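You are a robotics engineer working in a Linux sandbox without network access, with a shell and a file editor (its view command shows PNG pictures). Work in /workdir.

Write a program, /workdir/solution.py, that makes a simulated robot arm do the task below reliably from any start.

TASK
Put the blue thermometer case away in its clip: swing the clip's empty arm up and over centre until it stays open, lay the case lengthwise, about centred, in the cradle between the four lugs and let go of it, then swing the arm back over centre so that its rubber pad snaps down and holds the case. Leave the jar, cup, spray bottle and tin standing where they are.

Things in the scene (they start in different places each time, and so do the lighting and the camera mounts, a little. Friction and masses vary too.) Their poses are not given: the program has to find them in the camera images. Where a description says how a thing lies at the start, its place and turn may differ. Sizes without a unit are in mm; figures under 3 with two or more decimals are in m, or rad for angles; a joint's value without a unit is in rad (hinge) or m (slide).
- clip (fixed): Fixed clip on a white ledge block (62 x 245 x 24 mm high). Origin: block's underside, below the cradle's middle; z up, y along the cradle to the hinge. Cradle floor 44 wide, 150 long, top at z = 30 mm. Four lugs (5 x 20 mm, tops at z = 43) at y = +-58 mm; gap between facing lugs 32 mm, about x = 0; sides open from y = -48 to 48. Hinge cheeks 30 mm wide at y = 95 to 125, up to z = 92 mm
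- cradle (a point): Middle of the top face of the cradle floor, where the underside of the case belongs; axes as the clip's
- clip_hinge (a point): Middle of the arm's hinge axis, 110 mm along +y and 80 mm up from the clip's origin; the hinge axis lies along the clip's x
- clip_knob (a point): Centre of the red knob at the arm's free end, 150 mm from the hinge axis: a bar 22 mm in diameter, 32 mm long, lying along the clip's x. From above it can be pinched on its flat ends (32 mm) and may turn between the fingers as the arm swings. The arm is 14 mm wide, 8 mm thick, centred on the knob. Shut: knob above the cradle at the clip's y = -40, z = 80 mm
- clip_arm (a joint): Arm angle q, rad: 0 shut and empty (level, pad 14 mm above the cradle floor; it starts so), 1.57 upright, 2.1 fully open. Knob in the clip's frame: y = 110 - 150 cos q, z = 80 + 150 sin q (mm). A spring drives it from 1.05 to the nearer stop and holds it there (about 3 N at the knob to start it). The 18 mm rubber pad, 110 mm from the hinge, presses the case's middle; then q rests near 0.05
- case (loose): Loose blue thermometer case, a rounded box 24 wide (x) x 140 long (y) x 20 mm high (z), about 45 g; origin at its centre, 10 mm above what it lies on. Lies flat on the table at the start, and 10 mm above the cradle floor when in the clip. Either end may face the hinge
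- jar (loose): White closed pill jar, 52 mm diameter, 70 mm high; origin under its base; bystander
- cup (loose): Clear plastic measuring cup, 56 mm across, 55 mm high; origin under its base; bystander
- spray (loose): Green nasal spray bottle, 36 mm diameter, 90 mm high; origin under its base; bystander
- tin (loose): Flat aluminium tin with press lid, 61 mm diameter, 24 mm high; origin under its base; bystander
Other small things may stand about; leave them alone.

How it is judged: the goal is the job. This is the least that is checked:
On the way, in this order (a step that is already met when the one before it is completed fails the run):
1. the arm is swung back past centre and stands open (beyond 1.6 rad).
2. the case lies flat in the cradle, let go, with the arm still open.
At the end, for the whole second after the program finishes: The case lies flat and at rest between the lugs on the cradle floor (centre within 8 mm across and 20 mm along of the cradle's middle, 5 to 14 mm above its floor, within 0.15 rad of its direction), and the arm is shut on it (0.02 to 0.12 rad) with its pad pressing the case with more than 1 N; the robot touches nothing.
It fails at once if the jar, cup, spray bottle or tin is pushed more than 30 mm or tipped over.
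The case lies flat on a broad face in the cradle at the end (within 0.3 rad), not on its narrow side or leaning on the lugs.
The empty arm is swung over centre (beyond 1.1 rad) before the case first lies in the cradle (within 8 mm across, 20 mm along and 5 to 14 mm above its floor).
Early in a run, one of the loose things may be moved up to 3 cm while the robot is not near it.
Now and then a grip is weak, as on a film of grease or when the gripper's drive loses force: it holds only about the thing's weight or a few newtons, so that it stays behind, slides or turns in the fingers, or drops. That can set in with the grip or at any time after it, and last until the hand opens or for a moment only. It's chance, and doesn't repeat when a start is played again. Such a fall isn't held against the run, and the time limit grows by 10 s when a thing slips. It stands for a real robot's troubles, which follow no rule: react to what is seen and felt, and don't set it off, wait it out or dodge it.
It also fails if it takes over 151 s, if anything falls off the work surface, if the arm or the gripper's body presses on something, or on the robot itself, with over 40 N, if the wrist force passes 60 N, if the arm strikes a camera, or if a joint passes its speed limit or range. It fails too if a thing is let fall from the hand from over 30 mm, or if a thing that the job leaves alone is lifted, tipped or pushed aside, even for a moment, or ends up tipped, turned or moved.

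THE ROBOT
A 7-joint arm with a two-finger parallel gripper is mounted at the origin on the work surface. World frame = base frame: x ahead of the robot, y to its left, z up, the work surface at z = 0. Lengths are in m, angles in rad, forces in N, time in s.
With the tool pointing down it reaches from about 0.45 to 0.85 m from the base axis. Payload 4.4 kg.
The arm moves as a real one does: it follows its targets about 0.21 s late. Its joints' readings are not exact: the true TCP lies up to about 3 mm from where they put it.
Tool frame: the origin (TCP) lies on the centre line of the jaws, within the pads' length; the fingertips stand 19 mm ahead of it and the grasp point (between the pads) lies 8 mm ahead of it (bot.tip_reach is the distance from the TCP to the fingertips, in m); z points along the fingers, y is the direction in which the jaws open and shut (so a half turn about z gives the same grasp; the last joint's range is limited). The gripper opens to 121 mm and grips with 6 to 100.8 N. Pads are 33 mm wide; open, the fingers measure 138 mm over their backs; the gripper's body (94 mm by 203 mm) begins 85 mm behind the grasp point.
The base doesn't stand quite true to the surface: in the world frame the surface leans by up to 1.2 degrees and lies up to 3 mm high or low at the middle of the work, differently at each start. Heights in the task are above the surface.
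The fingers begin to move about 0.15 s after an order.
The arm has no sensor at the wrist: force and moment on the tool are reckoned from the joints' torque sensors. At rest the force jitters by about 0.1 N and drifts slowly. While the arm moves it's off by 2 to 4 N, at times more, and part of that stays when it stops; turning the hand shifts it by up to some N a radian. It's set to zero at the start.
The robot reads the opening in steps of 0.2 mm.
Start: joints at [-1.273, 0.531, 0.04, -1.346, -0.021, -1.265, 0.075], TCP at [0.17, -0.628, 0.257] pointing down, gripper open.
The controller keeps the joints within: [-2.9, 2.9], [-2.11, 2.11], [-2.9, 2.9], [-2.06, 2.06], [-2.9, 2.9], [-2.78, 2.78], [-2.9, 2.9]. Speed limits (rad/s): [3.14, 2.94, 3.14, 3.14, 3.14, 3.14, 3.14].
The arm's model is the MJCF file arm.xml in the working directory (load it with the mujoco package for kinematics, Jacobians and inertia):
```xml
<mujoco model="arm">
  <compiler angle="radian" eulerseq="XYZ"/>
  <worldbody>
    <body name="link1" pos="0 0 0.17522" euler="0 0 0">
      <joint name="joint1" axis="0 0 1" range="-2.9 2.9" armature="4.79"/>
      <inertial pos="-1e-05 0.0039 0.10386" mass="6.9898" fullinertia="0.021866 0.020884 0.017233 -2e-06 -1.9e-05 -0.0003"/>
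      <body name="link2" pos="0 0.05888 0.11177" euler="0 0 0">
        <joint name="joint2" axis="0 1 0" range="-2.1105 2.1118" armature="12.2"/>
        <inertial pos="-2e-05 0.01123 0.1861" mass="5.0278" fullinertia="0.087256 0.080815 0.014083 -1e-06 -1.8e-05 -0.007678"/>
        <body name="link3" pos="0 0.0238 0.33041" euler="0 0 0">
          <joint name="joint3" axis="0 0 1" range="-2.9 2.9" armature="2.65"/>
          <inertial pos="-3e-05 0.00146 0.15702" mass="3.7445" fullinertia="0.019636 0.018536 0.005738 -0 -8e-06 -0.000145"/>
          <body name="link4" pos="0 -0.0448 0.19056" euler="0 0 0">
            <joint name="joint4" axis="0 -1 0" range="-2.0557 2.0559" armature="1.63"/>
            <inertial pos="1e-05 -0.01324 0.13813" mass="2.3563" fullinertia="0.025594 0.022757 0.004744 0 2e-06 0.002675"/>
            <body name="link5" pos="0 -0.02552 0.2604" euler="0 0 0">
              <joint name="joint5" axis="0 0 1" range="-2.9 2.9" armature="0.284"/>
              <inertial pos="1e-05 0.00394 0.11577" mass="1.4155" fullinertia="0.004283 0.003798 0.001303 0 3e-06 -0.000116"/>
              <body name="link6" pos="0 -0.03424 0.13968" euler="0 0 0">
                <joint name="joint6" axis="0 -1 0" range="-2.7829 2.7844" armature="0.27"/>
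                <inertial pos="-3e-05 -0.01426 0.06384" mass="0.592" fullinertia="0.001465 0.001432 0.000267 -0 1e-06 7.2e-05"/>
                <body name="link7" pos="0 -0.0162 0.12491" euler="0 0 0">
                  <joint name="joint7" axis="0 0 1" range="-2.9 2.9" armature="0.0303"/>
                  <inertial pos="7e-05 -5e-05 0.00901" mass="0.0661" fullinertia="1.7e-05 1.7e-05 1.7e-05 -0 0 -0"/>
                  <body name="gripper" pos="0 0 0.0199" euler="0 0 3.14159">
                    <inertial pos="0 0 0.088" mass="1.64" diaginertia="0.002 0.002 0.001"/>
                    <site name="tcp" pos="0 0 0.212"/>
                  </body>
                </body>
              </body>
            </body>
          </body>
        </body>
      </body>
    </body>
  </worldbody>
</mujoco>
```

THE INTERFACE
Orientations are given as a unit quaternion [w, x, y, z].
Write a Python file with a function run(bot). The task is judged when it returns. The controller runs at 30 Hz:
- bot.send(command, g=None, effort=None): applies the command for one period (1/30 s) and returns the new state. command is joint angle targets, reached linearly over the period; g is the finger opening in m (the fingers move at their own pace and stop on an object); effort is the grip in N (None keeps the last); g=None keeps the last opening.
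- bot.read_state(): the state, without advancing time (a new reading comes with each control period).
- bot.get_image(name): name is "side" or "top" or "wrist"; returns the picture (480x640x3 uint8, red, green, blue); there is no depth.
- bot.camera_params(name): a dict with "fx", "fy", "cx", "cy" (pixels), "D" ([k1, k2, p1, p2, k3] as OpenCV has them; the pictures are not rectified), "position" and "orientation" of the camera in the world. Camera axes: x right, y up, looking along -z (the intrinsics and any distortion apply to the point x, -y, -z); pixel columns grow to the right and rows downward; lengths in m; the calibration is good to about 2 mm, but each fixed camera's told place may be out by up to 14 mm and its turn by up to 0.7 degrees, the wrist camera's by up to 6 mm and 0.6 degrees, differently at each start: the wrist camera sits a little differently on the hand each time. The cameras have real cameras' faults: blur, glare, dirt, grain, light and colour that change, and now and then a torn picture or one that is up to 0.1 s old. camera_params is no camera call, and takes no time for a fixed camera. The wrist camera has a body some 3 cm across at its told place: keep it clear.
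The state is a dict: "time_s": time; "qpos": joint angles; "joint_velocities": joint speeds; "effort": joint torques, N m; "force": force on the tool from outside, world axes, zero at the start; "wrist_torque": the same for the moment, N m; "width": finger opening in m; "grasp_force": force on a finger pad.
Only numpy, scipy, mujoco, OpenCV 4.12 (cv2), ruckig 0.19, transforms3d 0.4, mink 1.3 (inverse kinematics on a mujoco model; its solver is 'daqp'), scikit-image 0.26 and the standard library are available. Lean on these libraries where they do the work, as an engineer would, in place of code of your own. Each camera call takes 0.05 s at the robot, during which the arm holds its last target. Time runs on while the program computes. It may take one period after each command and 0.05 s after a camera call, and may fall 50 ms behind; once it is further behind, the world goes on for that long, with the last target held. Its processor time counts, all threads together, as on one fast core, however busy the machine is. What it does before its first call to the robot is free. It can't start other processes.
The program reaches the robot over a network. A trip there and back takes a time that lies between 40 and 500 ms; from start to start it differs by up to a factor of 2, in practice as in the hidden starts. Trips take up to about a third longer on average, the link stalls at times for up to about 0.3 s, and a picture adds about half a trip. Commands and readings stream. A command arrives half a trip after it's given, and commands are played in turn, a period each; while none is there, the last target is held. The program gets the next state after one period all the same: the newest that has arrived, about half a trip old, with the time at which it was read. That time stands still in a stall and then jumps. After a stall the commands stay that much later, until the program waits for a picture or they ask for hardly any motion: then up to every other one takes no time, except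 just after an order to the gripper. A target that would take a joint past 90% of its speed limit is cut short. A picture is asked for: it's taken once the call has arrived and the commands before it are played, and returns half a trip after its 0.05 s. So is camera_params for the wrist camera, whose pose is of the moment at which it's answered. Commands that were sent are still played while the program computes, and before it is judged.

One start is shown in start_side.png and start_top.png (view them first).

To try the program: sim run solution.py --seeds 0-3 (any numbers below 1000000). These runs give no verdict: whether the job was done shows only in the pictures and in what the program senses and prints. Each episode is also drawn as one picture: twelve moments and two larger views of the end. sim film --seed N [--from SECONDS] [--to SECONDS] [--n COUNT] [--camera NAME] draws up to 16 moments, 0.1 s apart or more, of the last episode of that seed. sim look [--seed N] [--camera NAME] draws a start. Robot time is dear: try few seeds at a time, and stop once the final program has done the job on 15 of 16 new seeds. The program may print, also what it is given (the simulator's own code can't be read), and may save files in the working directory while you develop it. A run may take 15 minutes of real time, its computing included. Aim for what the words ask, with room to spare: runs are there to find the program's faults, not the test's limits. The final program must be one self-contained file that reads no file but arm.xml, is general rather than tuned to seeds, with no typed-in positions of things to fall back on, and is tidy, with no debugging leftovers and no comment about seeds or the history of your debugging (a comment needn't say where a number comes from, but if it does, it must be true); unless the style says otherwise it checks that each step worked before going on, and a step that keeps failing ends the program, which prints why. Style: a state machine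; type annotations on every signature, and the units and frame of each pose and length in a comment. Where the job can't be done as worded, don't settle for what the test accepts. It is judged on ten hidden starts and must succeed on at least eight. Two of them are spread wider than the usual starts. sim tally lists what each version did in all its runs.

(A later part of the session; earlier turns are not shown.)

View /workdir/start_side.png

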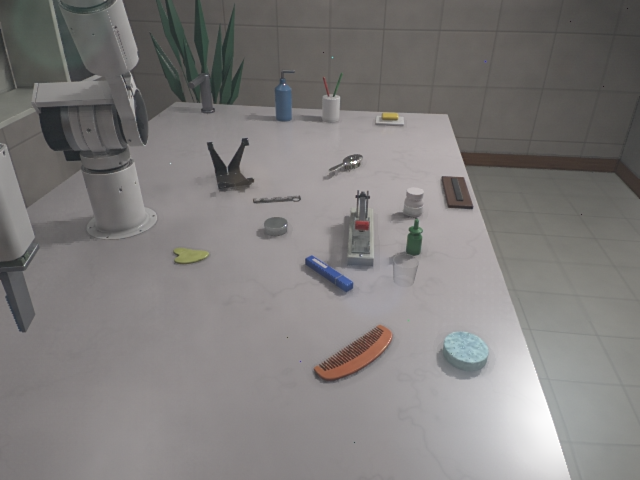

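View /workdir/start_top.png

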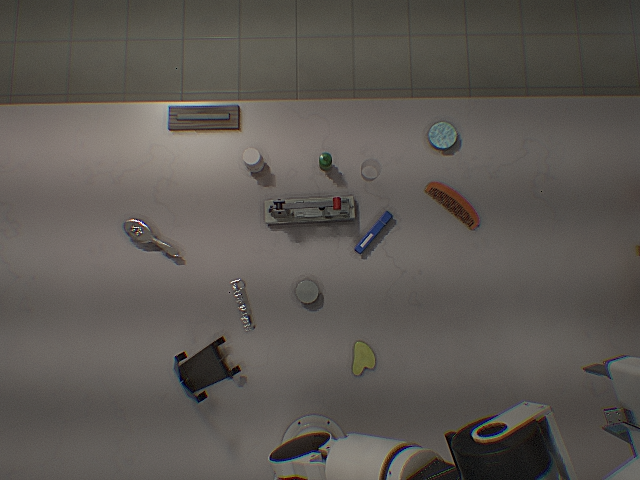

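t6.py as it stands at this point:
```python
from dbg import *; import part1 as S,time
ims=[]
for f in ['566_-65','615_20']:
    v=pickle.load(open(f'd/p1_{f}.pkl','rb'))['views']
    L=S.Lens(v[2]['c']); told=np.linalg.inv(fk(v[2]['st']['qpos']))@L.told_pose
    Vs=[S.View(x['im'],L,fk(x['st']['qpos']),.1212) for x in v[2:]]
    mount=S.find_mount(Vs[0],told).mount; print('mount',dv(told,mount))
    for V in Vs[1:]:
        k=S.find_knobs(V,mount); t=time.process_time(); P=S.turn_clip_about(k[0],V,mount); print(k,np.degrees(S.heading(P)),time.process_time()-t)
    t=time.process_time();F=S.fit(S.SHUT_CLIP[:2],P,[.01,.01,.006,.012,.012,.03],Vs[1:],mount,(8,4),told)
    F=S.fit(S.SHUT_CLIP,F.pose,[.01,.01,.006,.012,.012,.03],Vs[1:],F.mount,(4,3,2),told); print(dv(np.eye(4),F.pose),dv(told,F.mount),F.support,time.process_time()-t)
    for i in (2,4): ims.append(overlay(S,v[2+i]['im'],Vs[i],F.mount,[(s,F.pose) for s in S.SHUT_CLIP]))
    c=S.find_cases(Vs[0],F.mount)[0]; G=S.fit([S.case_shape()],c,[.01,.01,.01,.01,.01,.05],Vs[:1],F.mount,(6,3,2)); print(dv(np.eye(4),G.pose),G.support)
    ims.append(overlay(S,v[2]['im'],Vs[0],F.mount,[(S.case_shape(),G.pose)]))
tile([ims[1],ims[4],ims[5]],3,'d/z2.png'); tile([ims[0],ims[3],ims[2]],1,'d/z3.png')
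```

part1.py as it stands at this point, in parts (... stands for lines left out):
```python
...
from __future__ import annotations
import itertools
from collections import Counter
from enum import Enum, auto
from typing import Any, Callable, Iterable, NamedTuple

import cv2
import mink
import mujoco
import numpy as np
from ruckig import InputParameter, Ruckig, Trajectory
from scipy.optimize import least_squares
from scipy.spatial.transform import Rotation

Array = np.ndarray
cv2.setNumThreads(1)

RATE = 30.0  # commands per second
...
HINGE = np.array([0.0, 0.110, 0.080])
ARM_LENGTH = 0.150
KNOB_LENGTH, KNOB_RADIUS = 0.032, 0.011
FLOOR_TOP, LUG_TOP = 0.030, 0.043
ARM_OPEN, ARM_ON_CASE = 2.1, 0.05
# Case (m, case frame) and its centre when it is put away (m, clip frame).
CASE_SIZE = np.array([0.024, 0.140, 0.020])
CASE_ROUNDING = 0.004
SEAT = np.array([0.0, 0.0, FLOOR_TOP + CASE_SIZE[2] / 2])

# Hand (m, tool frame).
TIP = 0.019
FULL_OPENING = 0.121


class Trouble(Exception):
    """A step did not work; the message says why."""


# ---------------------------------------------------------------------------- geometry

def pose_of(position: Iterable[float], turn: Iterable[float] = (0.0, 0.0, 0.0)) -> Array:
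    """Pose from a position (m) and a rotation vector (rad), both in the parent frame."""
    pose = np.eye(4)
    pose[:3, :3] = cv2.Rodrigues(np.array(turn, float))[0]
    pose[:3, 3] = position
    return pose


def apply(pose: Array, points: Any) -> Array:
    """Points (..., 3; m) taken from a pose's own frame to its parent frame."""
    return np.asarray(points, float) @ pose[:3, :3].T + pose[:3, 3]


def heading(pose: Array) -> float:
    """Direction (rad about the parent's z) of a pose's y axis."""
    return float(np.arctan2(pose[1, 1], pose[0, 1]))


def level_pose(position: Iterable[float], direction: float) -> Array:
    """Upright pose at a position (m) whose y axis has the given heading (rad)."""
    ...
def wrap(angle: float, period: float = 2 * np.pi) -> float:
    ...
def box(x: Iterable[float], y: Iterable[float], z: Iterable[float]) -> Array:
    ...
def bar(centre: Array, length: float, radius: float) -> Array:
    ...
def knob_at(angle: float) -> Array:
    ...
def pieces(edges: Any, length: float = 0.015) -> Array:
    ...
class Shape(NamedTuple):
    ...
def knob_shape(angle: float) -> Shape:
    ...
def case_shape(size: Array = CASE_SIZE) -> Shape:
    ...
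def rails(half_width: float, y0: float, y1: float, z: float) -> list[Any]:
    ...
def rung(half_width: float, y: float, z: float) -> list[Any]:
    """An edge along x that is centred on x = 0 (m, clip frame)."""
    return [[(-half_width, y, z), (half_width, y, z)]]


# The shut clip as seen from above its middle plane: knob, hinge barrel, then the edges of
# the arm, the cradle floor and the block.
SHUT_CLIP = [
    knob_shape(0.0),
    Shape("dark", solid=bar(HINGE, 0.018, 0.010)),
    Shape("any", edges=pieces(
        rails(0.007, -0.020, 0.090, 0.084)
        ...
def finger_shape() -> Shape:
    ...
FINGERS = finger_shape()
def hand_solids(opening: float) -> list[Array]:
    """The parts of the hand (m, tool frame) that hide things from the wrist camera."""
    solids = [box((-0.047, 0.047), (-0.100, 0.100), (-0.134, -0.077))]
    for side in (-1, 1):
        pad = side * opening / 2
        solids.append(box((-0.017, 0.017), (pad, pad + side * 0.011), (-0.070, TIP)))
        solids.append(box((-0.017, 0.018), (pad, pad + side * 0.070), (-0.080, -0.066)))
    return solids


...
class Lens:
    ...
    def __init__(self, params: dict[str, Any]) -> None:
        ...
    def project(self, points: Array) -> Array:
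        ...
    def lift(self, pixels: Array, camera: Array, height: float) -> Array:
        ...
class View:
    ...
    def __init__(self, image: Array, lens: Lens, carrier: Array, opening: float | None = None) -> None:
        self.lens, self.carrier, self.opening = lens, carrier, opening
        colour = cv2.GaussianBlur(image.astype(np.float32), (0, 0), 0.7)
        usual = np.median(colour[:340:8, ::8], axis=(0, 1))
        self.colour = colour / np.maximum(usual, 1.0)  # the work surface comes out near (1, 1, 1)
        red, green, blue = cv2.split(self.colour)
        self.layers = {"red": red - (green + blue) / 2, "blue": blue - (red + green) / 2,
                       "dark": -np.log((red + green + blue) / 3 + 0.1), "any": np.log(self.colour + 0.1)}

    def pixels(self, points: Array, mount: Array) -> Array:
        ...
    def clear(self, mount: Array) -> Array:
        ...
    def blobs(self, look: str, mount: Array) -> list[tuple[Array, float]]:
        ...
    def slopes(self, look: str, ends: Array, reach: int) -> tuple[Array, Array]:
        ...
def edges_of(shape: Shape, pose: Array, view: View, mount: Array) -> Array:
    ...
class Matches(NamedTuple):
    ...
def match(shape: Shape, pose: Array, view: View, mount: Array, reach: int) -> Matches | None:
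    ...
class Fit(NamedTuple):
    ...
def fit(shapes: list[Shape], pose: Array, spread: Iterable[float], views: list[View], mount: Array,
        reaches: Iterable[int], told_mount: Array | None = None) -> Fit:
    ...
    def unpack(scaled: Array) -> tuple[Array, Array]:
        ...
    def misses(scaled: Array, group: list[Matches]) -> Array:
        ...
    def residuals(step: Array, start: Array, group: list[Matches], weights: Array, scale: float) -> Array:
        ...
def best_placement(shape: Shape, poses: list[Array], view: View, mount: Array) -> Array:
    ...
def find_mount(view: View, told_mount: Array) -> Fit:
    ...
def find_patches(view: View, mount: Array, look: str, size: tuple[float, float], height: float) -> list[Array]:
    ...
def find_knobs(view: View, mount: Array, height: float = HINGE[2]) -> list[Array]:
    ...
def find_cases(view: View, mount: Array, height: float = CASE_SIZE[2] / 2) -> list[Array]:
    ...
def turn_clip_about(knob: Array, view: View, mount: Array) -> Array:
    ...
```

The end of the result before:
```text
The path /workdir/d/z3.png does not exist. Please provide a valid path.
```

```bash
cd /workdir; sed -i 's/solids = \[box((-0.047, 0.047), (-0.100, 0.100), (-0.134, -0.077))\]/solids = [box((-0.010, 0.047), (-0.070, 0.070), (-0.135, -0.134))]/' part1.py; python t6.py
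```

```text
mount [-1.6557 -3.0666  0.4767  0.1121  0.0445  0.263 ]
[array([ 0.5635, -0.0605,  0.08  ])] 71.0 0.057796882999999966
[array([ 0.5608, -0.0635,  0.08  ])] 70.0 0.05458774100000019
[array([ 0.5636, -0.0661,  0.08  ])] 72.0 0.0549052510000001
[array([ 0.5635, -0.0661,  0.08  ])] 72.0 0.053534521
[576.2935 -24.3223  -0.8564   1.3466  -0.3114 -19.066 ] [-2.3142 -2.2727  0.5682  0.4019  0.2466  0.2946] 0.7364185110663984 0.3464428629999998
[ 530.9564 -294.4707    6.544     0.0175    0.0842  -92.7807] 0.6136363636363636
mount [-0.6193 -3.6063 -2.1446  0.0634 -0.2338 -0.3439]
[array([0.6085, 0.0219, 0.08  ])] 74.0 0.05724903200000009
[array([0.6067, 0.0199, 0.08  ])] 73.0 0.05639255199999993
[array([0.6093, 0.018 , 0.08  ])] 74.0 0.05483462099999992
[array([0.6092, 0.0178, 0.08  ])] 75.0 0.055462840999999985
[620.6572  59.4404  -1.8024   1.2351  -0.9159 -16.0737] [-0.5219 -2.5019 -2.3332  0.4194 -0.2531 -0.2846] 0.6963562753036437 0.354309556
[ 470.5829 -120.2647    4.0601    0.1294    0.2098 -138.6024] 0.5714285714285714
```

View /workdir/d/z2.png

View /workdir/d/z3.png

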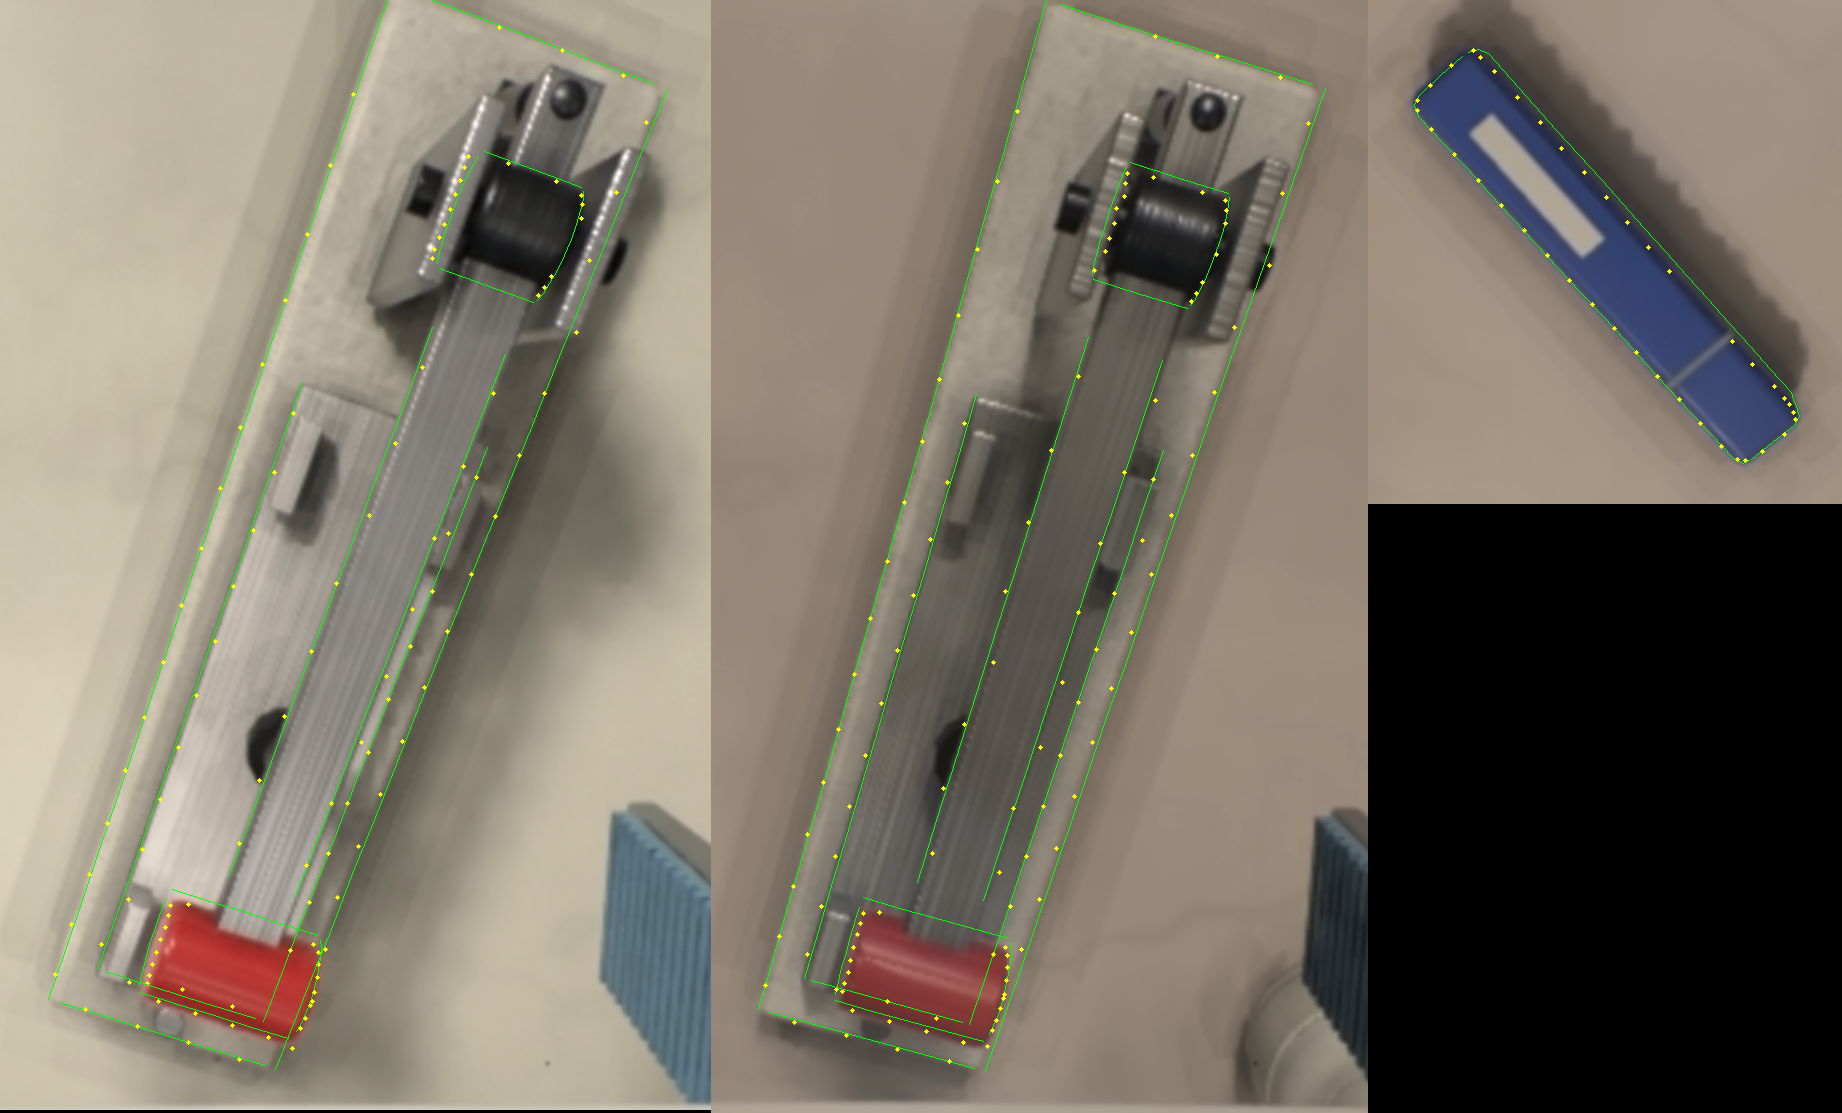

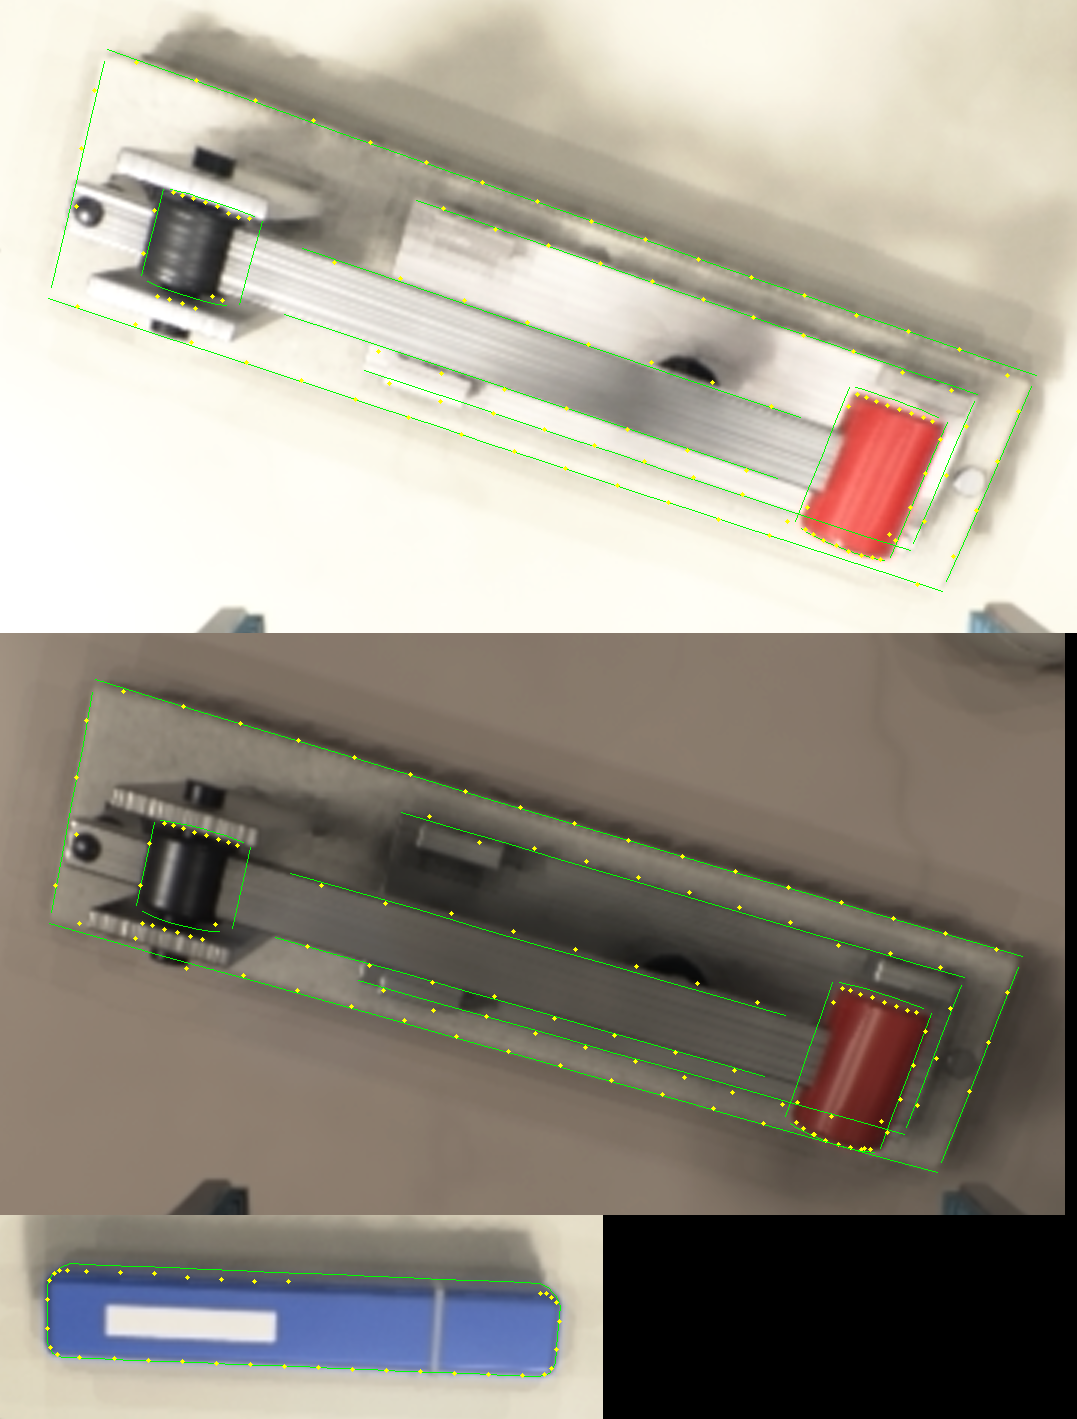

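```bash
cd /workdir; python - <<'E'
s=open('part1.py').read()
s=s.replace('''        self.layers = {"red": red - (green + blue) / 2, "blue": blue - (red + green) / 2,
                       "dark": -np.log((red + green + blue) / 3 + 0.1), "any": np.log(self.colour + 0.1)}''','''        light = (red + green + blue) / 3 + 0.1
        self.layers = {"red": (red - (green + blue) / 2) / light, "blue": (blue - (red + green) / 2) / light,
                       "dark": -np.log(light), "any": np.log(self.colour + 0.1)}''')
s=s.replace("bar(HINGE, 0.018, 0.010)","bar(HINGE, 0.017, 0.0085)")
s=s.replace("from scipy.optimize","from scipy.interpolate import CubicSpline\nfrom scipy.optimize")
open('part1.py','w').write(s)
E
cat > part2.py <<'E'


def fit_case(guess: Array, spread: Iterable[float], views: list[View], mount: Array) -> tuple[Fit, bool]:
    """The case fitted from a guessed pose (world), and whether it lies on a broad face."""
    flat, on_edge = [fit([case_shape(size)], guess, spread, views, mount, (10, 5, 3, 2))
                     for size in (CASE_SIZE, CASE_SIZE[::-1])]
    return (on_edge, False) if on_edge.support > flat.support + 0.15 else (flat, True)


def arm_angle(clip: Array, view: View, mount: Array) -> float | None:
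    """The clip arm's angle (rad), if its knob is in the view; clip is a pose in the world frame."""
    angles = np.arange(0.0, ARM_OPEN + 0.001, 0.01)
    track = view.pixels(apply(clip, [knob_at(a) for a in angles]), mount)
    depths = apply(np.linalg.inv(view.carrier @ mount) @ clip, [knob_at(a) for a in angles])[:, 2]
    widths = view.lens.matrix[0, 0] * KNOB_LENGTH / depths
    best, least = None, 16.0
    for outline, _ in view.blobs("red", mount):
        centre, sides, _ = cv2.minAreaRect(outline.astype(np.float32))
        misfit = (np.linalg.norm(track - centre, axis=1) / (0.08 * widths)) ** 2 \
            + (np.log(max(sides) / widths) / 0.1) ** 2
        if misfit.min() < least:
            best, least = float(angles[np.argmin(misfit)]), float(misfit.min())
    return best


# ---------------------------------------------------------------------------- the robot

def hand_over(point: Iterable[float], facing: float) -> Array:
    """Tool pose in a body's frame: TCP at a point (m), fingers down, jaws along the body's x.

    The wrist camera is on the body's +y side for facing = 1 and on its -y side for -1.
    """
    pose = pose_of(point)
    pose[:3, :3] = [[0, facing, 0], [facing, 0, 0], [0, 0, -1]]
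    return pose


def polar(tool: Array) -> Array:
    """A tool pose (world frame) as radius (m), bearing (rad), height (m), twist and lean (rad).

    The twist is the turn of the tool's x axis from the bearing, which the last joint makes;
    the lean is a rotation vector that takes the upright tool to the given one.
    """
    bearing, direction = np.arctan2(tool[1, 3], tool[0, 3]), np.arctan2(tool[1, 0], tool[0, 0])
    upright = level_pose((0, 0, 0), direction) @ hand_over((0, 0, 0), 1)
    lean = Rotation.from_matrix(upright[:3, :3].T @ tool[:3, :3]).as_rotvec()
    return np.r_[np.hypot(*tool[:2, 3]), bearing, tool[2, 3], wrap(direction - bearing), lean]


def from_polar(values: Array) -> Array:
    """The tool pose (world frame) that polar() describes."""
    radius, bearing, height, twist = values[:4]
    place = level_pose((radius * np.cos(bearing), radius * np.sin(bearing), height), bearing + twist)
    return place @ hand_over((0, 0, 0), 1) @ pose_of((0, 0, 0), values[4:])


def twist_of(tool: Array) -> float:
    """The twist (rad) of a tool pose (world frame), as in polar()."""
    return float(polar(tool)[3])


class Robot:
    """Smooth tool motions, the gripper and the cameras."""

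    def __init__(self, bot: Any) -> None:
        model = mujoco.MjModel.from_xml_path("arm.xml")
        self.configuration = mink.Configuration(model)
        self.reach_task = mink.FrameTask("tcp", "site", position_cost=1.0, orientation_cost=0.5)
        self.swivel_task = mink.PostureTask(model, cost=np.array([0, 0, 0.003, 0, 0, 0, 0]))
        self.limits = [mink.ConfigurationLimit(model, min_distance_from_limits=0.025)]
        self.bot = bot
        self.state = bot.read_state()
        self.joints = np.array(self.state["qpos"])  # rad: the last target sent
        self.opening = FULL_OPENING  # m: the last opening ordered
        self.effort = GRIP_FORCE
        self.lenses = {name: Lens(bot.camera_params(name)) for name in ("top", "side", "wrist")}
        self.told_mount = np.linalg.inv(self.tool) @ self.lenses["wrist"].told_pose  # tool frame

    def forward(self, joints: Array) -> Array:
        """The tool's pose (m, world frame) at joint angles (rad)."""
        self.configuration.update(joints)
        return self.configuration.get_transform_frame_to_world("tcp", "site").as_matrix()

    @property
    def tool(self) -> Array:
        """The tool's pose (m, world frame) at the last target sent."""
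        return self.forward(self.joints)

    def inverse(self, tool: Array, start: Array) -> Array:
        """Joint angles (rad) near start for a tool pose (m, world frame)."""
        # Close to the base the elbow swings sideways, which keeps it from folding to its stop.
        cramped = max(0.0, 0.535 - np.hypot(np.hypot(*tool[:2, 3]), tool[2, 3] + 0.07))
        self.swivel_task.set_target(np.array([0, 0, -9 * (np.hypot(cramped, 0.03) - 0.03), 0, 0, 0, 0]))
        self.reach_task.set_target(mink.SE3.from_matrix(tool))
        self.configuration.update(start)
        for _ in range(12):
            step = mink.solve_ik(self.configuration, [self.reach_task, self.swivel_task], 1.0, "daqp",
                                 damping=1e-8, limits=self.limits)
            self.configuration.integrate_inplace(step, 1.0)
            if np.abs(step).max() < 2e-3:
                break
        if np.linalg.norm(self.reach_task.compute_error(self.configuration)) > 0.003:
            raise Trouble(f"the hand cannot reach {np.round(tool[:3, 3], 3)}")
        return self.configuration.q.copy()

    def tick(self) -> None:
        """Send the present targets for one period."""
        self.state = self.bot.send(self.joints, self.opening, self.effort)

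    def hold(self, seconds: float) -> None:
        """Keep still."""
        for _ in range(round(seconds * RATE)):
            self.tick()

    def follow(self, path: Callable[[float], Array], speed: float, held: float | None = None) -> None:
        """Take the tool along path(0..1) (poses, world frame) at up to speed (m/s).

        Stops with Trouble if the hand pushes on something, or if the fingers, which are
        holding something of the width held (m), close further.
        """
        stops = np.linspace(0, 1, 17)
        poses = [path(s) for s in stops]
        knots = [self.joints]
        for pose in poses[1:]:
            knots.append(self.inverse(pose, knots[-1]))
        spline = CubicSpline(stops, knots)
        length = np.linalg.norm(np.diff([pose[:3, 3] for pose in poses], axis=0), axis=1).sum()
        turning = np.abs(spline(stops, 1)) / JOINT_SPEEDS
        top = 1 / max(length / speed, turning.max(), 0.05)
        order = InputParameter(1)
        order.current_position, order.target_position = [0.0], [1.0]
        order.max_velocity, order.max_acceleration, order.max_jerk = [top], [2.5 * top], [15 * top]
        profile = Trajectory(1)
        Ruckig(1).calculate(order, profile)
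        count = int(np.ceil(profile.duration * RATE))
        force_before = np.array(self.state["force"])
        for k in range(1, count + 1):
            s, rate, _ = (value[0] for value in profile.at_time(profile.duration * k / count))
            self.joints = spline(s)
            self.tick()
            push = np.linalg.norm(self.state["force"] - force_before)
            lost = held is not None and self.state["width"] < held - SLIP_WIDTH
            if lost or push > FORCE_LIMIT:
                for fraction in np.linspace(0.8, 0.2, 4):
                    s = min(1.0, s + fraction * rate / RATE)
                    self.joints = spline(s)
                    self.tick()
                raise Trouble("it slipped out of the fingers" if lost else f"the hand met {push:.0f} N")

    def move(self, goal: Array, speed: float = 0.35, held: float | None = None) -> None:
        """Take the tool to a pose (m, world frame), going round the base; the rest as follow()."""
        start, end = polar(self.tool), polar(goal)
        self.follow(lambda s: from_polar(start + s * (end - start)), speed, held)

    def rise_to(self, height: float, speed: float = 0.25, held: float | None = None) -> None:
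        """Take the TCP straight up to a height (m, world frame), if it is lower."""
        goal = self.tool
        if goal[2, 3] < height - 0.002:
            goal[2, 3] = height
            self.move(goal, speed, held)

    def grip(self) -> float:
        """Close the fingers, and return the width (m) at which they stop."""
        self.hold(SETTLE)
        before, self.opening = self.opening, 0.0
        widths: list[tuple[float, float]] = []
        for _ in range(round(3.0 * RATE)):
            self.tick()
            now, width = self.state["time_s"], self.state["width"]
            widths.append((now, width))
            earlier = [w for t, w in widths if t < now - 0.15]
            if earlier and width < before - 0.003 and abs(earlier[-1] - width) < 0.0003:
                break
        return float(self.state["width"])

    def release(self, opening: float) -> None:
        """Open the fingers to a width (m), and wait until they are seen to have let go."""
        self.hold(SETTLE)
        self.opening = opening
        for _ in range(round(3.0 * RATE)):
            self.tick()
            if self.state["width"] > opening - 0.006:
                return
        raise Trouble("the fingers do not open")

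    def fixed_view(self, name: str) -> View:
        """A picture from a fixed camera."""
        return View(self.bot.get_image(name), self.lenses[name], self.lenses[name].told_pose)

    def wrist_view(self) -> View:
        """A picture from the wrist camera, taken once the arm has come to rest."""
        self.hold(SETTLE + 0.15)
        image = self.bot.get_image("wrist")
        self.state = self.bot.read_state()
        return View(image, self.lenses["wrist"], self.forward(self.state["qpos"]), self.state["width"])


# ---------------------------------------------------------------------------- the job

class Step(Enum):
    """States of the job."""
    CALIBRATE = auto()
    FIND_CLIP = auto()
    MEASURE_CLIP = auto()
    OPEN_ARM = auto()
    CHECK_ARM = auto()
    FIND_CASE = auto()
    PICK_CASE = auto()
    LAY_CASE = auto()
    CHECK_CASE = auto()
    SHUT_ARM = auto()
    CHECK_SHUT = auto()
    DONE = auto()


class Job:
    """The state machine. Each step's method returns the next step or raises Trouble."""

    def __init__(self, robot: Robot) -> None:
        self.robot = robot
        self.mount = robot.told_mount  # the wrist camera's pose (tool frame)
        self.clip = np.eye(4)  # pose (world frame)
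        self.facing = -1.0  # the side of the clip on which the wrist camera is carried
        self.angle = 0.0  # rad: the clip arm's angle as last seen
        self.case = np.eye(4)  # pose (world frame) as last seen
        self.in_hand = np.eye(4)  # the case's pose (tool frame) while it is held
        self.case_seated = False
        self.case_guesses: list[Array] = []  # poses (world frame) from the fixed cameras
        # For each step: its method, and the step to go on with if it fails.
        self.steps: dict[Step, tuple[Callable[[], Step], Step]] = {
            Step.CALIBRATE: (self.calibrate, Step.CALIBRATE),
            Step.FIND_CLIP: (self.find_clip, Step.FIND_CLIP),
            Step.MEASURE_CLIP: (self.measure_clip, Step.FIND_CLIP),
            Step.OPEN_ARM: (self.open_arm, Step.CHECK_ARM),
            Step.CHECK_ARM: (self.check_arm, Step.CHECK_ARM),
            Step.FIND_CASE: (self.find_case, Step.FIND_CASE),
            Step.PICK_CASE: (self.pick_case, Step.FIND_CASE),
            Step.LAY_CASE: (self.lay_case, Step.FIND_CASE),
            Step.CHECK_CASE: (self.check_case, Step.FIND_CASE),
            Step.SHUT_ARM: (self.shut_arm, Step.CHECK_SHUT),
            Step.CHECK_SHUT: (self.check_shut, Step.CHECK_SHUT),
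        }

    def run(self) -> None:
        """Work through the steps until the job is done, a step keeps failing or time is up."""
        step = Step.CALIBRATE
        tries: Counter[Step] = Counter()
        why = "its result did not last"
        while step is not Step.DONE:
            tries[step] += 1
            if tries[step] > MAX_TRIES or self.robot.state["time_s"] > TIME_LIMIT:
                limit = f"{MAX_TRIES} tries" if tries[step] > MAX_TRIES else "the time"
                print(f"Stopped at {step.name}, having used up {limit}: {why}")
                return
            action, fallback = self.steps[step]
            print(f"{self.robot.state['time_s']:6.1f} s  {step.name}")
            try:
                step = action()
            except Trouble as trouble:
                why = str(trouble)
                print(f"          {step.name} failed: {why}")
                step = fallback
        print(f"{self.robot.state['time_s']:6.1f} s  Done: the arm is shut on the case.")

    # ------------------------------------------------------------------ getting about

    def over_clip(self, point: Iterable[float]) -> Array:
        """Tool pose (world frame) with the TCP at a point (m, clip frame) and the jaws across the clip."""
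        return self.clip @ hand_over(point, self.facing)

    def safe_height(self, goal: Array) -> float:
        """TCP height (m, world frame) at which the hand can go from where it is to a pose (world)."""
        ends = apply(np.linalg.inv(self.clip), [self.robot.tool[:3, 3], goal[:3, 3]])
        line = np.linspace(ends[0], ends[1], 20)
        passes_open_arm = np.linalg.norm(line[:, :2] - knob_at(ARM_OPEN)[:2], axis=1).min() < 0.17
        return self.clip[2, 3] + (HIGH_TRAVEL if passes_open_arm and self.angle > 0.5 else LOW_TRAVEL)

    def travel(self, goal: Array, speed: float = 0.35, held: float | None = None) -> None:
        """Go to a pose (m, world frame), staying above whatever stands on the way."""
        height = self.safe_height(goal)
        self.robot.rise_to(height, min(speed, 0.25), held)
        above = goal.copy()
        above[2, 3] = max(height, goal[2, 3])
        self.robot.move(above, speed, held)
        if above[2, 3] > goal[2, 3] + 0.001:
            self.robot.move(goal, min(speed, 0.2), held)

    def clear_hand(self) -> None:
        """After a failed step: let go, back out upwards, and open the fingers fully."""
        if self.robot.opening == 0.0:
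            self.robot.release(self.robot.state["width"] + 0.02)
        self.robot.rise_to(self.safe_height(self.robot.tool))
        self.robot.opening = FULL_OPENING

    def look_from(self, tool: Array) -> View:
        """A wrist picture from a tool pose (m, world frame), or from the nearest that is in reach."""
        values = polar(tool)
        values[0] = np.clip(values[0], 0.40, 0.80)
        values[3] = np.clip(values[3], -2.6, 2.6)
        self.travel(from_polar(values))
        return self.robot.wrist_view()

    def facing_for(self, body: Array) -> float:
        """The facing over a body (pose, world frame) that is nearest to the one used over the clip."""
        wanted = twist_of(self.over_clip(SEAT))
        twists = {facing: twist_of(body @ hand_over((0, 0, 0), facing)) for facing in (-1.0, 1.0)}
        return min((f for f in twists if abs(twists[f]) < MAX_TWIST), key=lambda f: abs(twists[f] - wanted))

    # ------------------------------------------------------------------ the clip

    def calibrate(self) -> Step:
        """Measure how the wrist camera sits on the hand."""
        found = find_mount(self.robot.wrist_view(), self.robot.told_mount)
        if found.support < 0.5:
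            raise Trouble("the wrist camera does not see the fingers")
        self.mount = found.mount
        return Step.FIND_CLIP

    def find_clip(self) -> Step:
        """Find the knob with a fixed camera, and the rest of the clip from above it."""
        for name in ("top", "side"):
            view = self.robot.fixed_view(name)
            self.case_guesses = self.case_guesses or find_cases(view, np.eye(4))[:1]
            for knob in find_knobs(view, np.eye(4))[:2]:
                across = level_pose((*knob[:2], 0.0), np.arctan2(knob[1], knob[0]) + np.pi / 2)
                close = self.look_from(across @ hand_over((0.0, 0.02, 0.26), -1))
                for seen in find_knobs(close, self.mount)[:2]:
                    guess = turn_clip_about(seen, close, self.mount)
                    found = fit(SHUT_CLIP, guess, CLIP_SPREAD, [close], self.mount, (3, 2))
                    if found.support > 0.45:
                        self.clip = found.pose
                        return Step.MEASURE_CLIP
        raise Trouble("no camera sees the clip")

    def measure_clip(self) -> Step:
        """Fit the clip and the camera's mount to two pictures taken half a turn apart."""
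        guess = level_pose(self.clip[:3, 3], heading(self.clip))
        self.facing = -1.0 if abs(twist_of(guess @ hand_over(SEAT, -1))) < MAX_TWIST else 1.0
        views = []
        for facing in (-self.facing, self.facing):
            # The camera is put in the clip's middle plane, from where the arm hides no edges.
            spot = (-facing * self.mount[1, 3], 0.035 - facing * 0.012, 0.165)
            views.append(self.look_from(guess @ hand_over(spot, facing)))
        told = self.robot.told_mount
        rough = fit(SHUT_CLIP[:2], guess, CLIP_SPREAD, views, self.mount, (12, 6, 3), told)
        guess = level_pose(rough.pose[:3, 3], heading(rough.pose))
        found = fit(SHUT_CLIP, guess, CLIP_SPREAD, views, rough.mount, (5, 3, 2, 2), told)
        if found.support < 0.5:
            raise Trouble(f"only {found.support:.0%} of the clip's edges are where they should be")
        self.clip, self.mount = found.pose, found.mount
        return Step.OPEN_ARM

    def swing(self, to: float) -> None:
        """Pinch the knob by its ends, take the arm to an angle (rad) and let the spring finish."""
        start = self.angle

        def path(s: float) -> Array:
            return self.over_clip(knob_at(start + s * (to - start)) + (0.0, 0.0, KNOB_DEPTH))

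        self.robot.opening = KNOB_LENGTH + 0.022
        self.travel(path(0.0) @ pose_of((0.0, 0.0, -0.04)))
        self.robot.move(path(0.0), 0.08)
        width = self.robot.grip()
        if abs(width - KNOB_LENGTH) > 0.003:
            raise Trouble(f"the fingers closed to {width * 1000:.0f} mm, not on the knob")
        self.angle = ARM_OPEN  # until it is seen again, the hand keeps clear of the open arm
        self.robot.follow(path, 0.09, held=width)
        self.robot.release(KNOB_LENGTH + 0.022)

    def open_arm(self) -> Step:
        """Swing the arm up and over centre."""
        self.swing(OPEN_RELEASE)
        return Step.CHECK_ARM

    def look_at_arm(self, expect_open: bool) -> View:
        """Measure the arm's angle, looking first where it is expected. Returns the picture used."""
        if self.robot.opening == 0.0:
            self.robot.release(KNOB_LENGTH + 0.022)
        for is_open in (expect_open, not expect_open):
            spot = (0.0, 0.165 - self.facing * 0.02, HIGH_TRAVEL) if is_open else (0.0, -0.02, 0.17)
            if not is_open and self.robot.tool[2, 3] < self.clip[2, 3] + 0.17:
                self.angle = 0.0
            self.robot.rise_to(self.clip[2, 3] + spot[2])
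            self.robot.opening = FULL_OPENING
            view = self.look_from(self.over_clip(spot))
            angle = arm_angle(self.clip, view, self.mount)
            if angle is not None:
                self.angle = ARM_OPEN if angle > 1.9 else angle
                print(f"          the clip's arm stands at {angle:.2f} rad")
                return view
        raise Trouble("the knob is not to be seen")

    def check_arm(self) -> Step:
        """See that the arm stays open."""
        self.look_at_arm(expect_open=True)
        return Step.FIND_CASE if self.angle == ARM_OPEN else Step.OPEN_ARM

    def shut_arm(self) -> Step:
        """Swing the arm back over centre, and let its pad snap down on the case."""
        self.swing(SHUT_RELEASE)
        return Step.CHECK_SHUT

    def check_shut(self) -> Step:
        """See that the arm is down, with the case still seated under it."""
        view = self.look_at_arm(expect_open=False)
        if self.angle == ARM_OPEN:
            return Step.SHUT_ARM
        found = fit([case_shape()], self.case, SEATED_SPREAD, [view], self.mount, (6, 3, 2))
        print(f"          case under the arm: support {found.support:.2f}")
        if self.angle > 0.13 or found.support < 0.3 or not self.is_seated(found.pose):
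            print("          the case is not held as it should be")
            return Step.OPEN_ARM
        return Step.DONE

    # ------------------------------------------------------------------ the case

    def is_seated(self, case: Array) -> bool:
        """Whether a pose of the case (world frame) is centred, with both ends between the lugs."""
        local = np.linalg.inv(self.clip) @ case
        at_lugs = apply(local, [(0, -0.058, 0), (0, 0.058, 0)])
        print(f"          case in the clip's frame: {np.round(local[:3, 3] * 1000, 1)} mm, "
              f"{np.round(at_lugs[:, 0] * 1000, 1)} mm across at the lugs")
        return bool(np.abs(at_lugs[:, 0]).max() < 0.0055 and abs(local[1, 3]) < 0.012
                    and abs(local[2, 3] - SEAT[2]) < 0.005)

    def case_candidates(self) -> Iterable[Array]:
        """Rough poses (world frame) where the case may be: earlier sightings, then new ones."""
        while self.case_guesses:
            yield self.case_guesses.pop(0)
        for name in ("side", "top"):
            yield from find_cases(self.robot.fixed_view(name), np.eye(4))[:1]
        yield self.clip @ pose_of(SEAT)

    def measure_case(self, guess: Array) -> tuple[Fit, bool] | None:
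        """Fit the case, near a guessed pose (world frame), to two pictures from either side of it."""
        views, rays = [], []
        for side in (-1, 1):
            ground = level_pose((*guess[:2, 3], self.clip[2, 3]), heading(guess))
            facing = self.facing_for(ground)
            view = self.look_from(ground @ hand_over((side * 0.035 - facing * self.mount[1, 3], -facing * 0.03, 0.15), facing))
            seen = find_cases(view, self.mount, guess[2, 3])
            if not seen:
                return None
            guess = seen[0]
            camera = (view.carrier @ self.mount)[:3, 3]
            views.append(view)
            rays.append((camera, guess[:3, 3] - camera))
        (start_a, ray_a), (start_b, ray_b) = rays
        along = np.linalg.lstsq(np.c_[ray_a, -ray_b], start_b - start_a, rcond=None)[0]
        guess = level_pose(start_b + along[1] * ray_b, heading(guess))
        return fit_case(guess, LOOSE_SPREAD, views, self.mount)

    def find_case(self) -> Step:
        """Find the case wherever it lies, and measure its pose from close by."""
        self.clear_hand()
        for guess in self.case_candidates():
            measured = self.measure_case(guess)
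            if measured is None or measured[0].support < 0.5:
                continue
            self.case, flat = measured[0].pose, measured[1]
            print(f"          case at {np.round(self.case[:3, 3], 4)} flat {flat} support {measured[0].support:.2f}")
            return Step.SHUT_ARM if flat and self.is_seated(self.case) else Step.PICK_CASE
        raise Trouble("no camera sees the case")

    def pick_case(self) -> Step:
        """Grip the case across its middle and lift it."""
        self.case_guesses = [self.case]
        along = self.case[:3, 1]
        frame = level_pose(self.case[:3, 3], heading(self.case)) @ pose_of((0, 0, 0), (np.arcsin(along[2]), 0, 0))
        grasp = frame @ hand_over((0.0, 0.0, TIP + TIP_CLEARANCE - CASE_SIZE[2] / 2), self.facing_for(frame))
        self.robot.opening = CASE_SIZE[0] + 0.018
        self.travel(grasp @ pose_of((0.0, 0.0, -0.035)))
        self.robot.move(grasp, 0.06)
        width = self.robot.grip()
        print(f"          width {width:.4f}")
        if abs(width - CASE_SIZE[0]) > 0.002:
            raise Trouble(f"the fingers closed to {width * 1000:.1f} mm, not on the case's narrow sides")
        self.in_hand = np.linalg.inv(grasp) @ frame
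        self.robot.rise_to(self.clip[2, 3] + LOW_TRAVEL, 0.12, held=width)
        return Step.LAY_CASE

    def lay_case(self) -> Step:
        """Carry the case over the cradle, see how it sits in the fingers, and set it down."""
        self.case_guesses = []
        width = CASE_SIZE[0]
        height = SEAT[2] + self.in_hand[2, 3]
        self.travel(self.over_clip((0.0, 0.0, height + 0.035)), 0.25, held=width)
        view = self.robot.wrist_view()
        found = fit([case_shape()], view.carrier @ self.in_hand, HELD_SPREAD, [view], self.mount, (12, 6, 3, 2))
        print(f"          in hand: {np.round((np.linalg.inv(view.carrier) @ found.pose)[:3], 4).tolist()} support {found.support:.2f}")
        if view.opening < width - SLIP_WIDTH:
            raise Trouble("it slipped out of the fingers")
        shift = (np.linalg.inv(self.clip) @ found.pose)[1, 3] if found.support > 0.5 else 0.0
        self.robot.move(self.over_clip((0.0, -np.clip(shift, -0.028, 0.028), height + 0.016)), 0.06, held=width)
        self.robot.move(self.over_clip((0.0, -np.clip(shift, -0.028, 0.028), height)), 0.02)
        self.robot.release(CASE_SIZE[0] + 0.016)
        return Step.CHECK_CASE

    def check_case(self) -> Step:
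        """See that the case lies flat between the lugs."""
        self.robot.move(self.over_clip((0.0, 0.0, 0.10)), 0.15)
        self.robot.opening = FULL_OPENING
        self.robot.move(self.over_clip((-self.facing * self.mount[1, 3], -self.facing * 0.02, LOW_TRAVEL)))
        view = self.robot.wrist_view()
        self.case_guesses = find_cases(view, self.mount, self.clip[2, 3] + SEAT[2])[:1]
        if not self.case_guesses:
            raise Trouble("the case is not in the cradle")
        found, flat = fit_case(self.case_guesses[0], SEATED_SPREAD, [view], self.mount)
        if found.support < 0.5 or not flat or not self.is_seated(found.pose):
            raise Trouble("the case does not lie flat between the lugs")
        self.case = found.pose
        return Step.SHUT_ARM


def run(bot: Any) -> None:
    """Do the job."""
    Job(Robot(bot)).run()
E
python - <<'E'
s=open('part1.py').read()
s=s.replace('''FULL_OPENING = 0.121
''','''FULL_OPENING = 0.121
KNOB_DEPTH = 0.002  # the knob's centre is pinched this far ahead of the TCP
TIP_CLEARANCE = 0.006  # the fingertips stay this far above the case's underside
SLIP_WIDTH = 0.003  # fingers that close this much further have lost what they held

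# Motion.
GRIP_FORCE = 14.0  # N
FORCE_LIMIT = 30.0  # N: a change of force that stops a motion
JOINT_SPEEDS = np.array([1.0, 1.0, 1.3, 1.3, 1.5, 1.5, 2.0])  # rad/s
MAX_TWIST = 2.3  # rad: what is asked of the last joint for a grasp
SETTLE = 0.35  # s for the arm to catch up with its targets
LOW_TRAVEL = 0.135  # m, TCP above the surface: a carried case clears the tallest bystander
HIGH_TRAVEL = 0.275  # m, TCP above the surface: it clears the clip's open arm too
OPEN_RELEASE, SHUT_RELEASE = 1.85, 0.22  # rad: arm angles from which the spring finishes a swing
MAX_TRIES = 5
TIME_LIMIT = 145.0  # s: no step is begun later

# How far a guessed pose may be out: along (m) and about (rad) the body's x, y and z.
CLIP_SPREAD = (0.010, 0.010, 0.008, 0.008, 0.008, 0.030)
LOOSE_SPREAD = (0.010, 0.010, 0.010, 0.050, 0.020, 0.050)
SEATED_SPREAD = (0.005, 0.010, 0.002, 0.010, 0.010, 0.050)
HELD_SPREAD = (0.001, 0.015, 0.003, 0.100, 0.010, 0.010)
''')
open('part1.py','w').write(s)
E
cat > rec.py <<'E'


_run = run
def run(bot):
    import pickle, time
    class P:
        def __init__(s): s.log=[]; s.pics=[]; s.par={}; s.tip_reach=bot.tip_reach
        def send(s,q,g=None,effort=None):
            st=bot.send(q,g,effort); s.log.append((np.array(q),g,st)); return st
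        def read_state(s): return bot.read_state()
        def camera_params(s,n): s.par[n]=bot.camera_params(n); return s.par[n]
        def get_image(s,n):
            im=bot.get_image(n); s.pics.append((n,im,bot.read_state(),s.log[-1][0] if s.log else None)); return im
    p=P(); job=None
    try:
        job=Job(Robot(p)); job.run()
    finally:
        key=int(abs(p.par['top']['position'][0])*1e5)
        print('rec',key)
        pickle.dump(dict(log=p.log,pics=p.pics,par=p.par,clip=job.clip,mount=job.mount,told=job.robot.told_mount),open(f'd/r_{key}.pkl','wb'))
E
cat > mk.sh <<'E'
cat part1.py part2.py > solution.py; cat solution.py rec.py > dev.py
E
sh mk.sh; python t6.py; sim run dev.py --seeds 0-1
```

```text
mount [-1.6557 -3.0666  0.4767  0.1121  0.0445  0.263 ]
[array([ 0.5635, -0.0605,  0.08  ])] 71.0 0.06150871300000005
[array([ 0.5608, -0.0635,  0.08  ])] 70.0 0.05368180000000011
[array([ 0.5636, -0.0661,  0.08  ])] 72.0 0.05314315000000014
[array([ 0.5635, -0.0661,  0.08  ])] 72.0 0.05368087099999985
[576.3578 -23.9123  -0.4355   0.8105  -0.1578 -19.0751] [-2.6294 -2.2101  0.5798  0.4058  0.3043  0.2227] 0.737603305785124 0.33994669099999997
[ 531.064  -294.8729    6.8742    0.0106    0.0164  -92.9226] 0.6136363636363636
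mount [-0.6193 -3.6063 -2.1446  0.0634 -0.2338 -0.3439]
[array([0.6085, 0.0219, 0.08  ])] 74.0 0.058529072000000015
[array([0.6067, 0.0199, 0.08  ])] 73.0 0.05362709999999993
[array([0.6093, 0.018 , 0.08  ])] 74.0 0.05327868999999996
[array([0.6092, 0.0178, 0.08  ])] 75.0 0.05281928999999996
[620.508   59.6509  -1.5664   0.989   -0.688  -16.094 ] [-0.4885 -2.7321 -2.3075  0.3401 -0.2742 -0.3213] 0.7401247401247402 0.33729370000000003
[ 470.8686 -120.3624    4.0637    0.278     0.3645 -138.8046] 0.6190476190476191
seed 0: ran (61.87 s, 0.74 s of it while the program computed)
  peaks (forces smoothed over 0.04 s; joint_speed as a share of its limit): {'wrist_N': 25.51, 'joint_speed': 0.63}
  printed:
       0.0 s  CALIBRATE
       1.6 s  FIND_CLIP
       6.5 s  MEASURE_CLIP
      13.4 s  OPEN_ARM
      22.4 s  CHECK_ARM
              the clip's arm stands at 2.10 rad
      25.1 s  FIND_CASE
              case at [ 0.5322 -0.3128  0.0058] flat True support 0.70
              case in the clip's frame: [  52.1 -286.8   14. ] mm, [ -3.6 107.8] mm across at the lugs
      31.6 s  PICK_CASE
              width 0.0240
      37.4 s  LAY_CASE
              in hand: [[-0.0021, 0.9968, 0.0802, -0.0018], [1.0, 0.0021, 0.0002, 0.0005], [0.0, 0.0802, -0.9968, 0.0163]] support 1.00
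      44.7 s  CHECK_CASE
              case in the clip's frame: [ 0.3 -1.1 39.2] mm, [0.4 0.2] mm across at the lugs
      47.5 s  SHUT_ARM
      57.6 s  CHECK_SHUT
              the clip's arm stands at 0.11 rad
              case under the arm: support 0.88
              case in the clip's frame: [-0.3  0.8 41. ] mm, [-0.1 -0.5] mm across at the lugs
      60.2 s  Done: the arm is shut on the case.
    rec 37937
seed 1: ran (63.37 s, 0.72 s of it while the program computed)
  peaks (forces smoothed over 0.04 s; joint_speed as a share of its limit): {'wrist_N': 29.75, 'joint_speed': 0.63}
  printed:
       0.0 s  CALIBRATE
       1.6 s  FIND_CLIP
       7.1 s  MEASURE_CLIP
      14.1 s  OPEN_ARM
      23.1 s  CHECK_ARM
              the clip's arm stands at 2.10 rad
      25.8 s  FIND_CASE
              case at [ 0.5133 -0.3539  0.0068] flat True support 0.80
              case in the clip's frame: [-255.7 -418.7   18.9] mm, [-268.5 -242.9] mm across at the lugs
      32.6 s  PICK_CASE
              width 0.0240
      38.2 s  LAY_CASE
              in hand: [[-0.0011, 0.9979, 0.0655, -0.0019], [1.0, 0.001, 0.0003, 0.0003], [0.0002, 0.0655, -0.9979, 0.0169]] support 1.00
      46.3 s  CHECK_CASE
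              case in the clip's frame: [ 1.5 -1.4 39.5] mm, [1.4 1.6] mm across at the lugs
      49.1 s  SHUT_ARM
      59.2 s  CHECK_SHUT
              the clip's arm stands at 0.12 rad
              case under the arm: support 0.80
              case in the clip's frame: [ 0.8  0.9 40.9] mm, [0.6 1. ] mm across at the lugs
      61.8 s  Done: the arm is shut on the case.
    rec 38872
seed 0 drawn, picture: /workdir/pics/film_6_0.png
seed 1 drawn, picture: /workdir/pics/film_6_1.png
2 run
```

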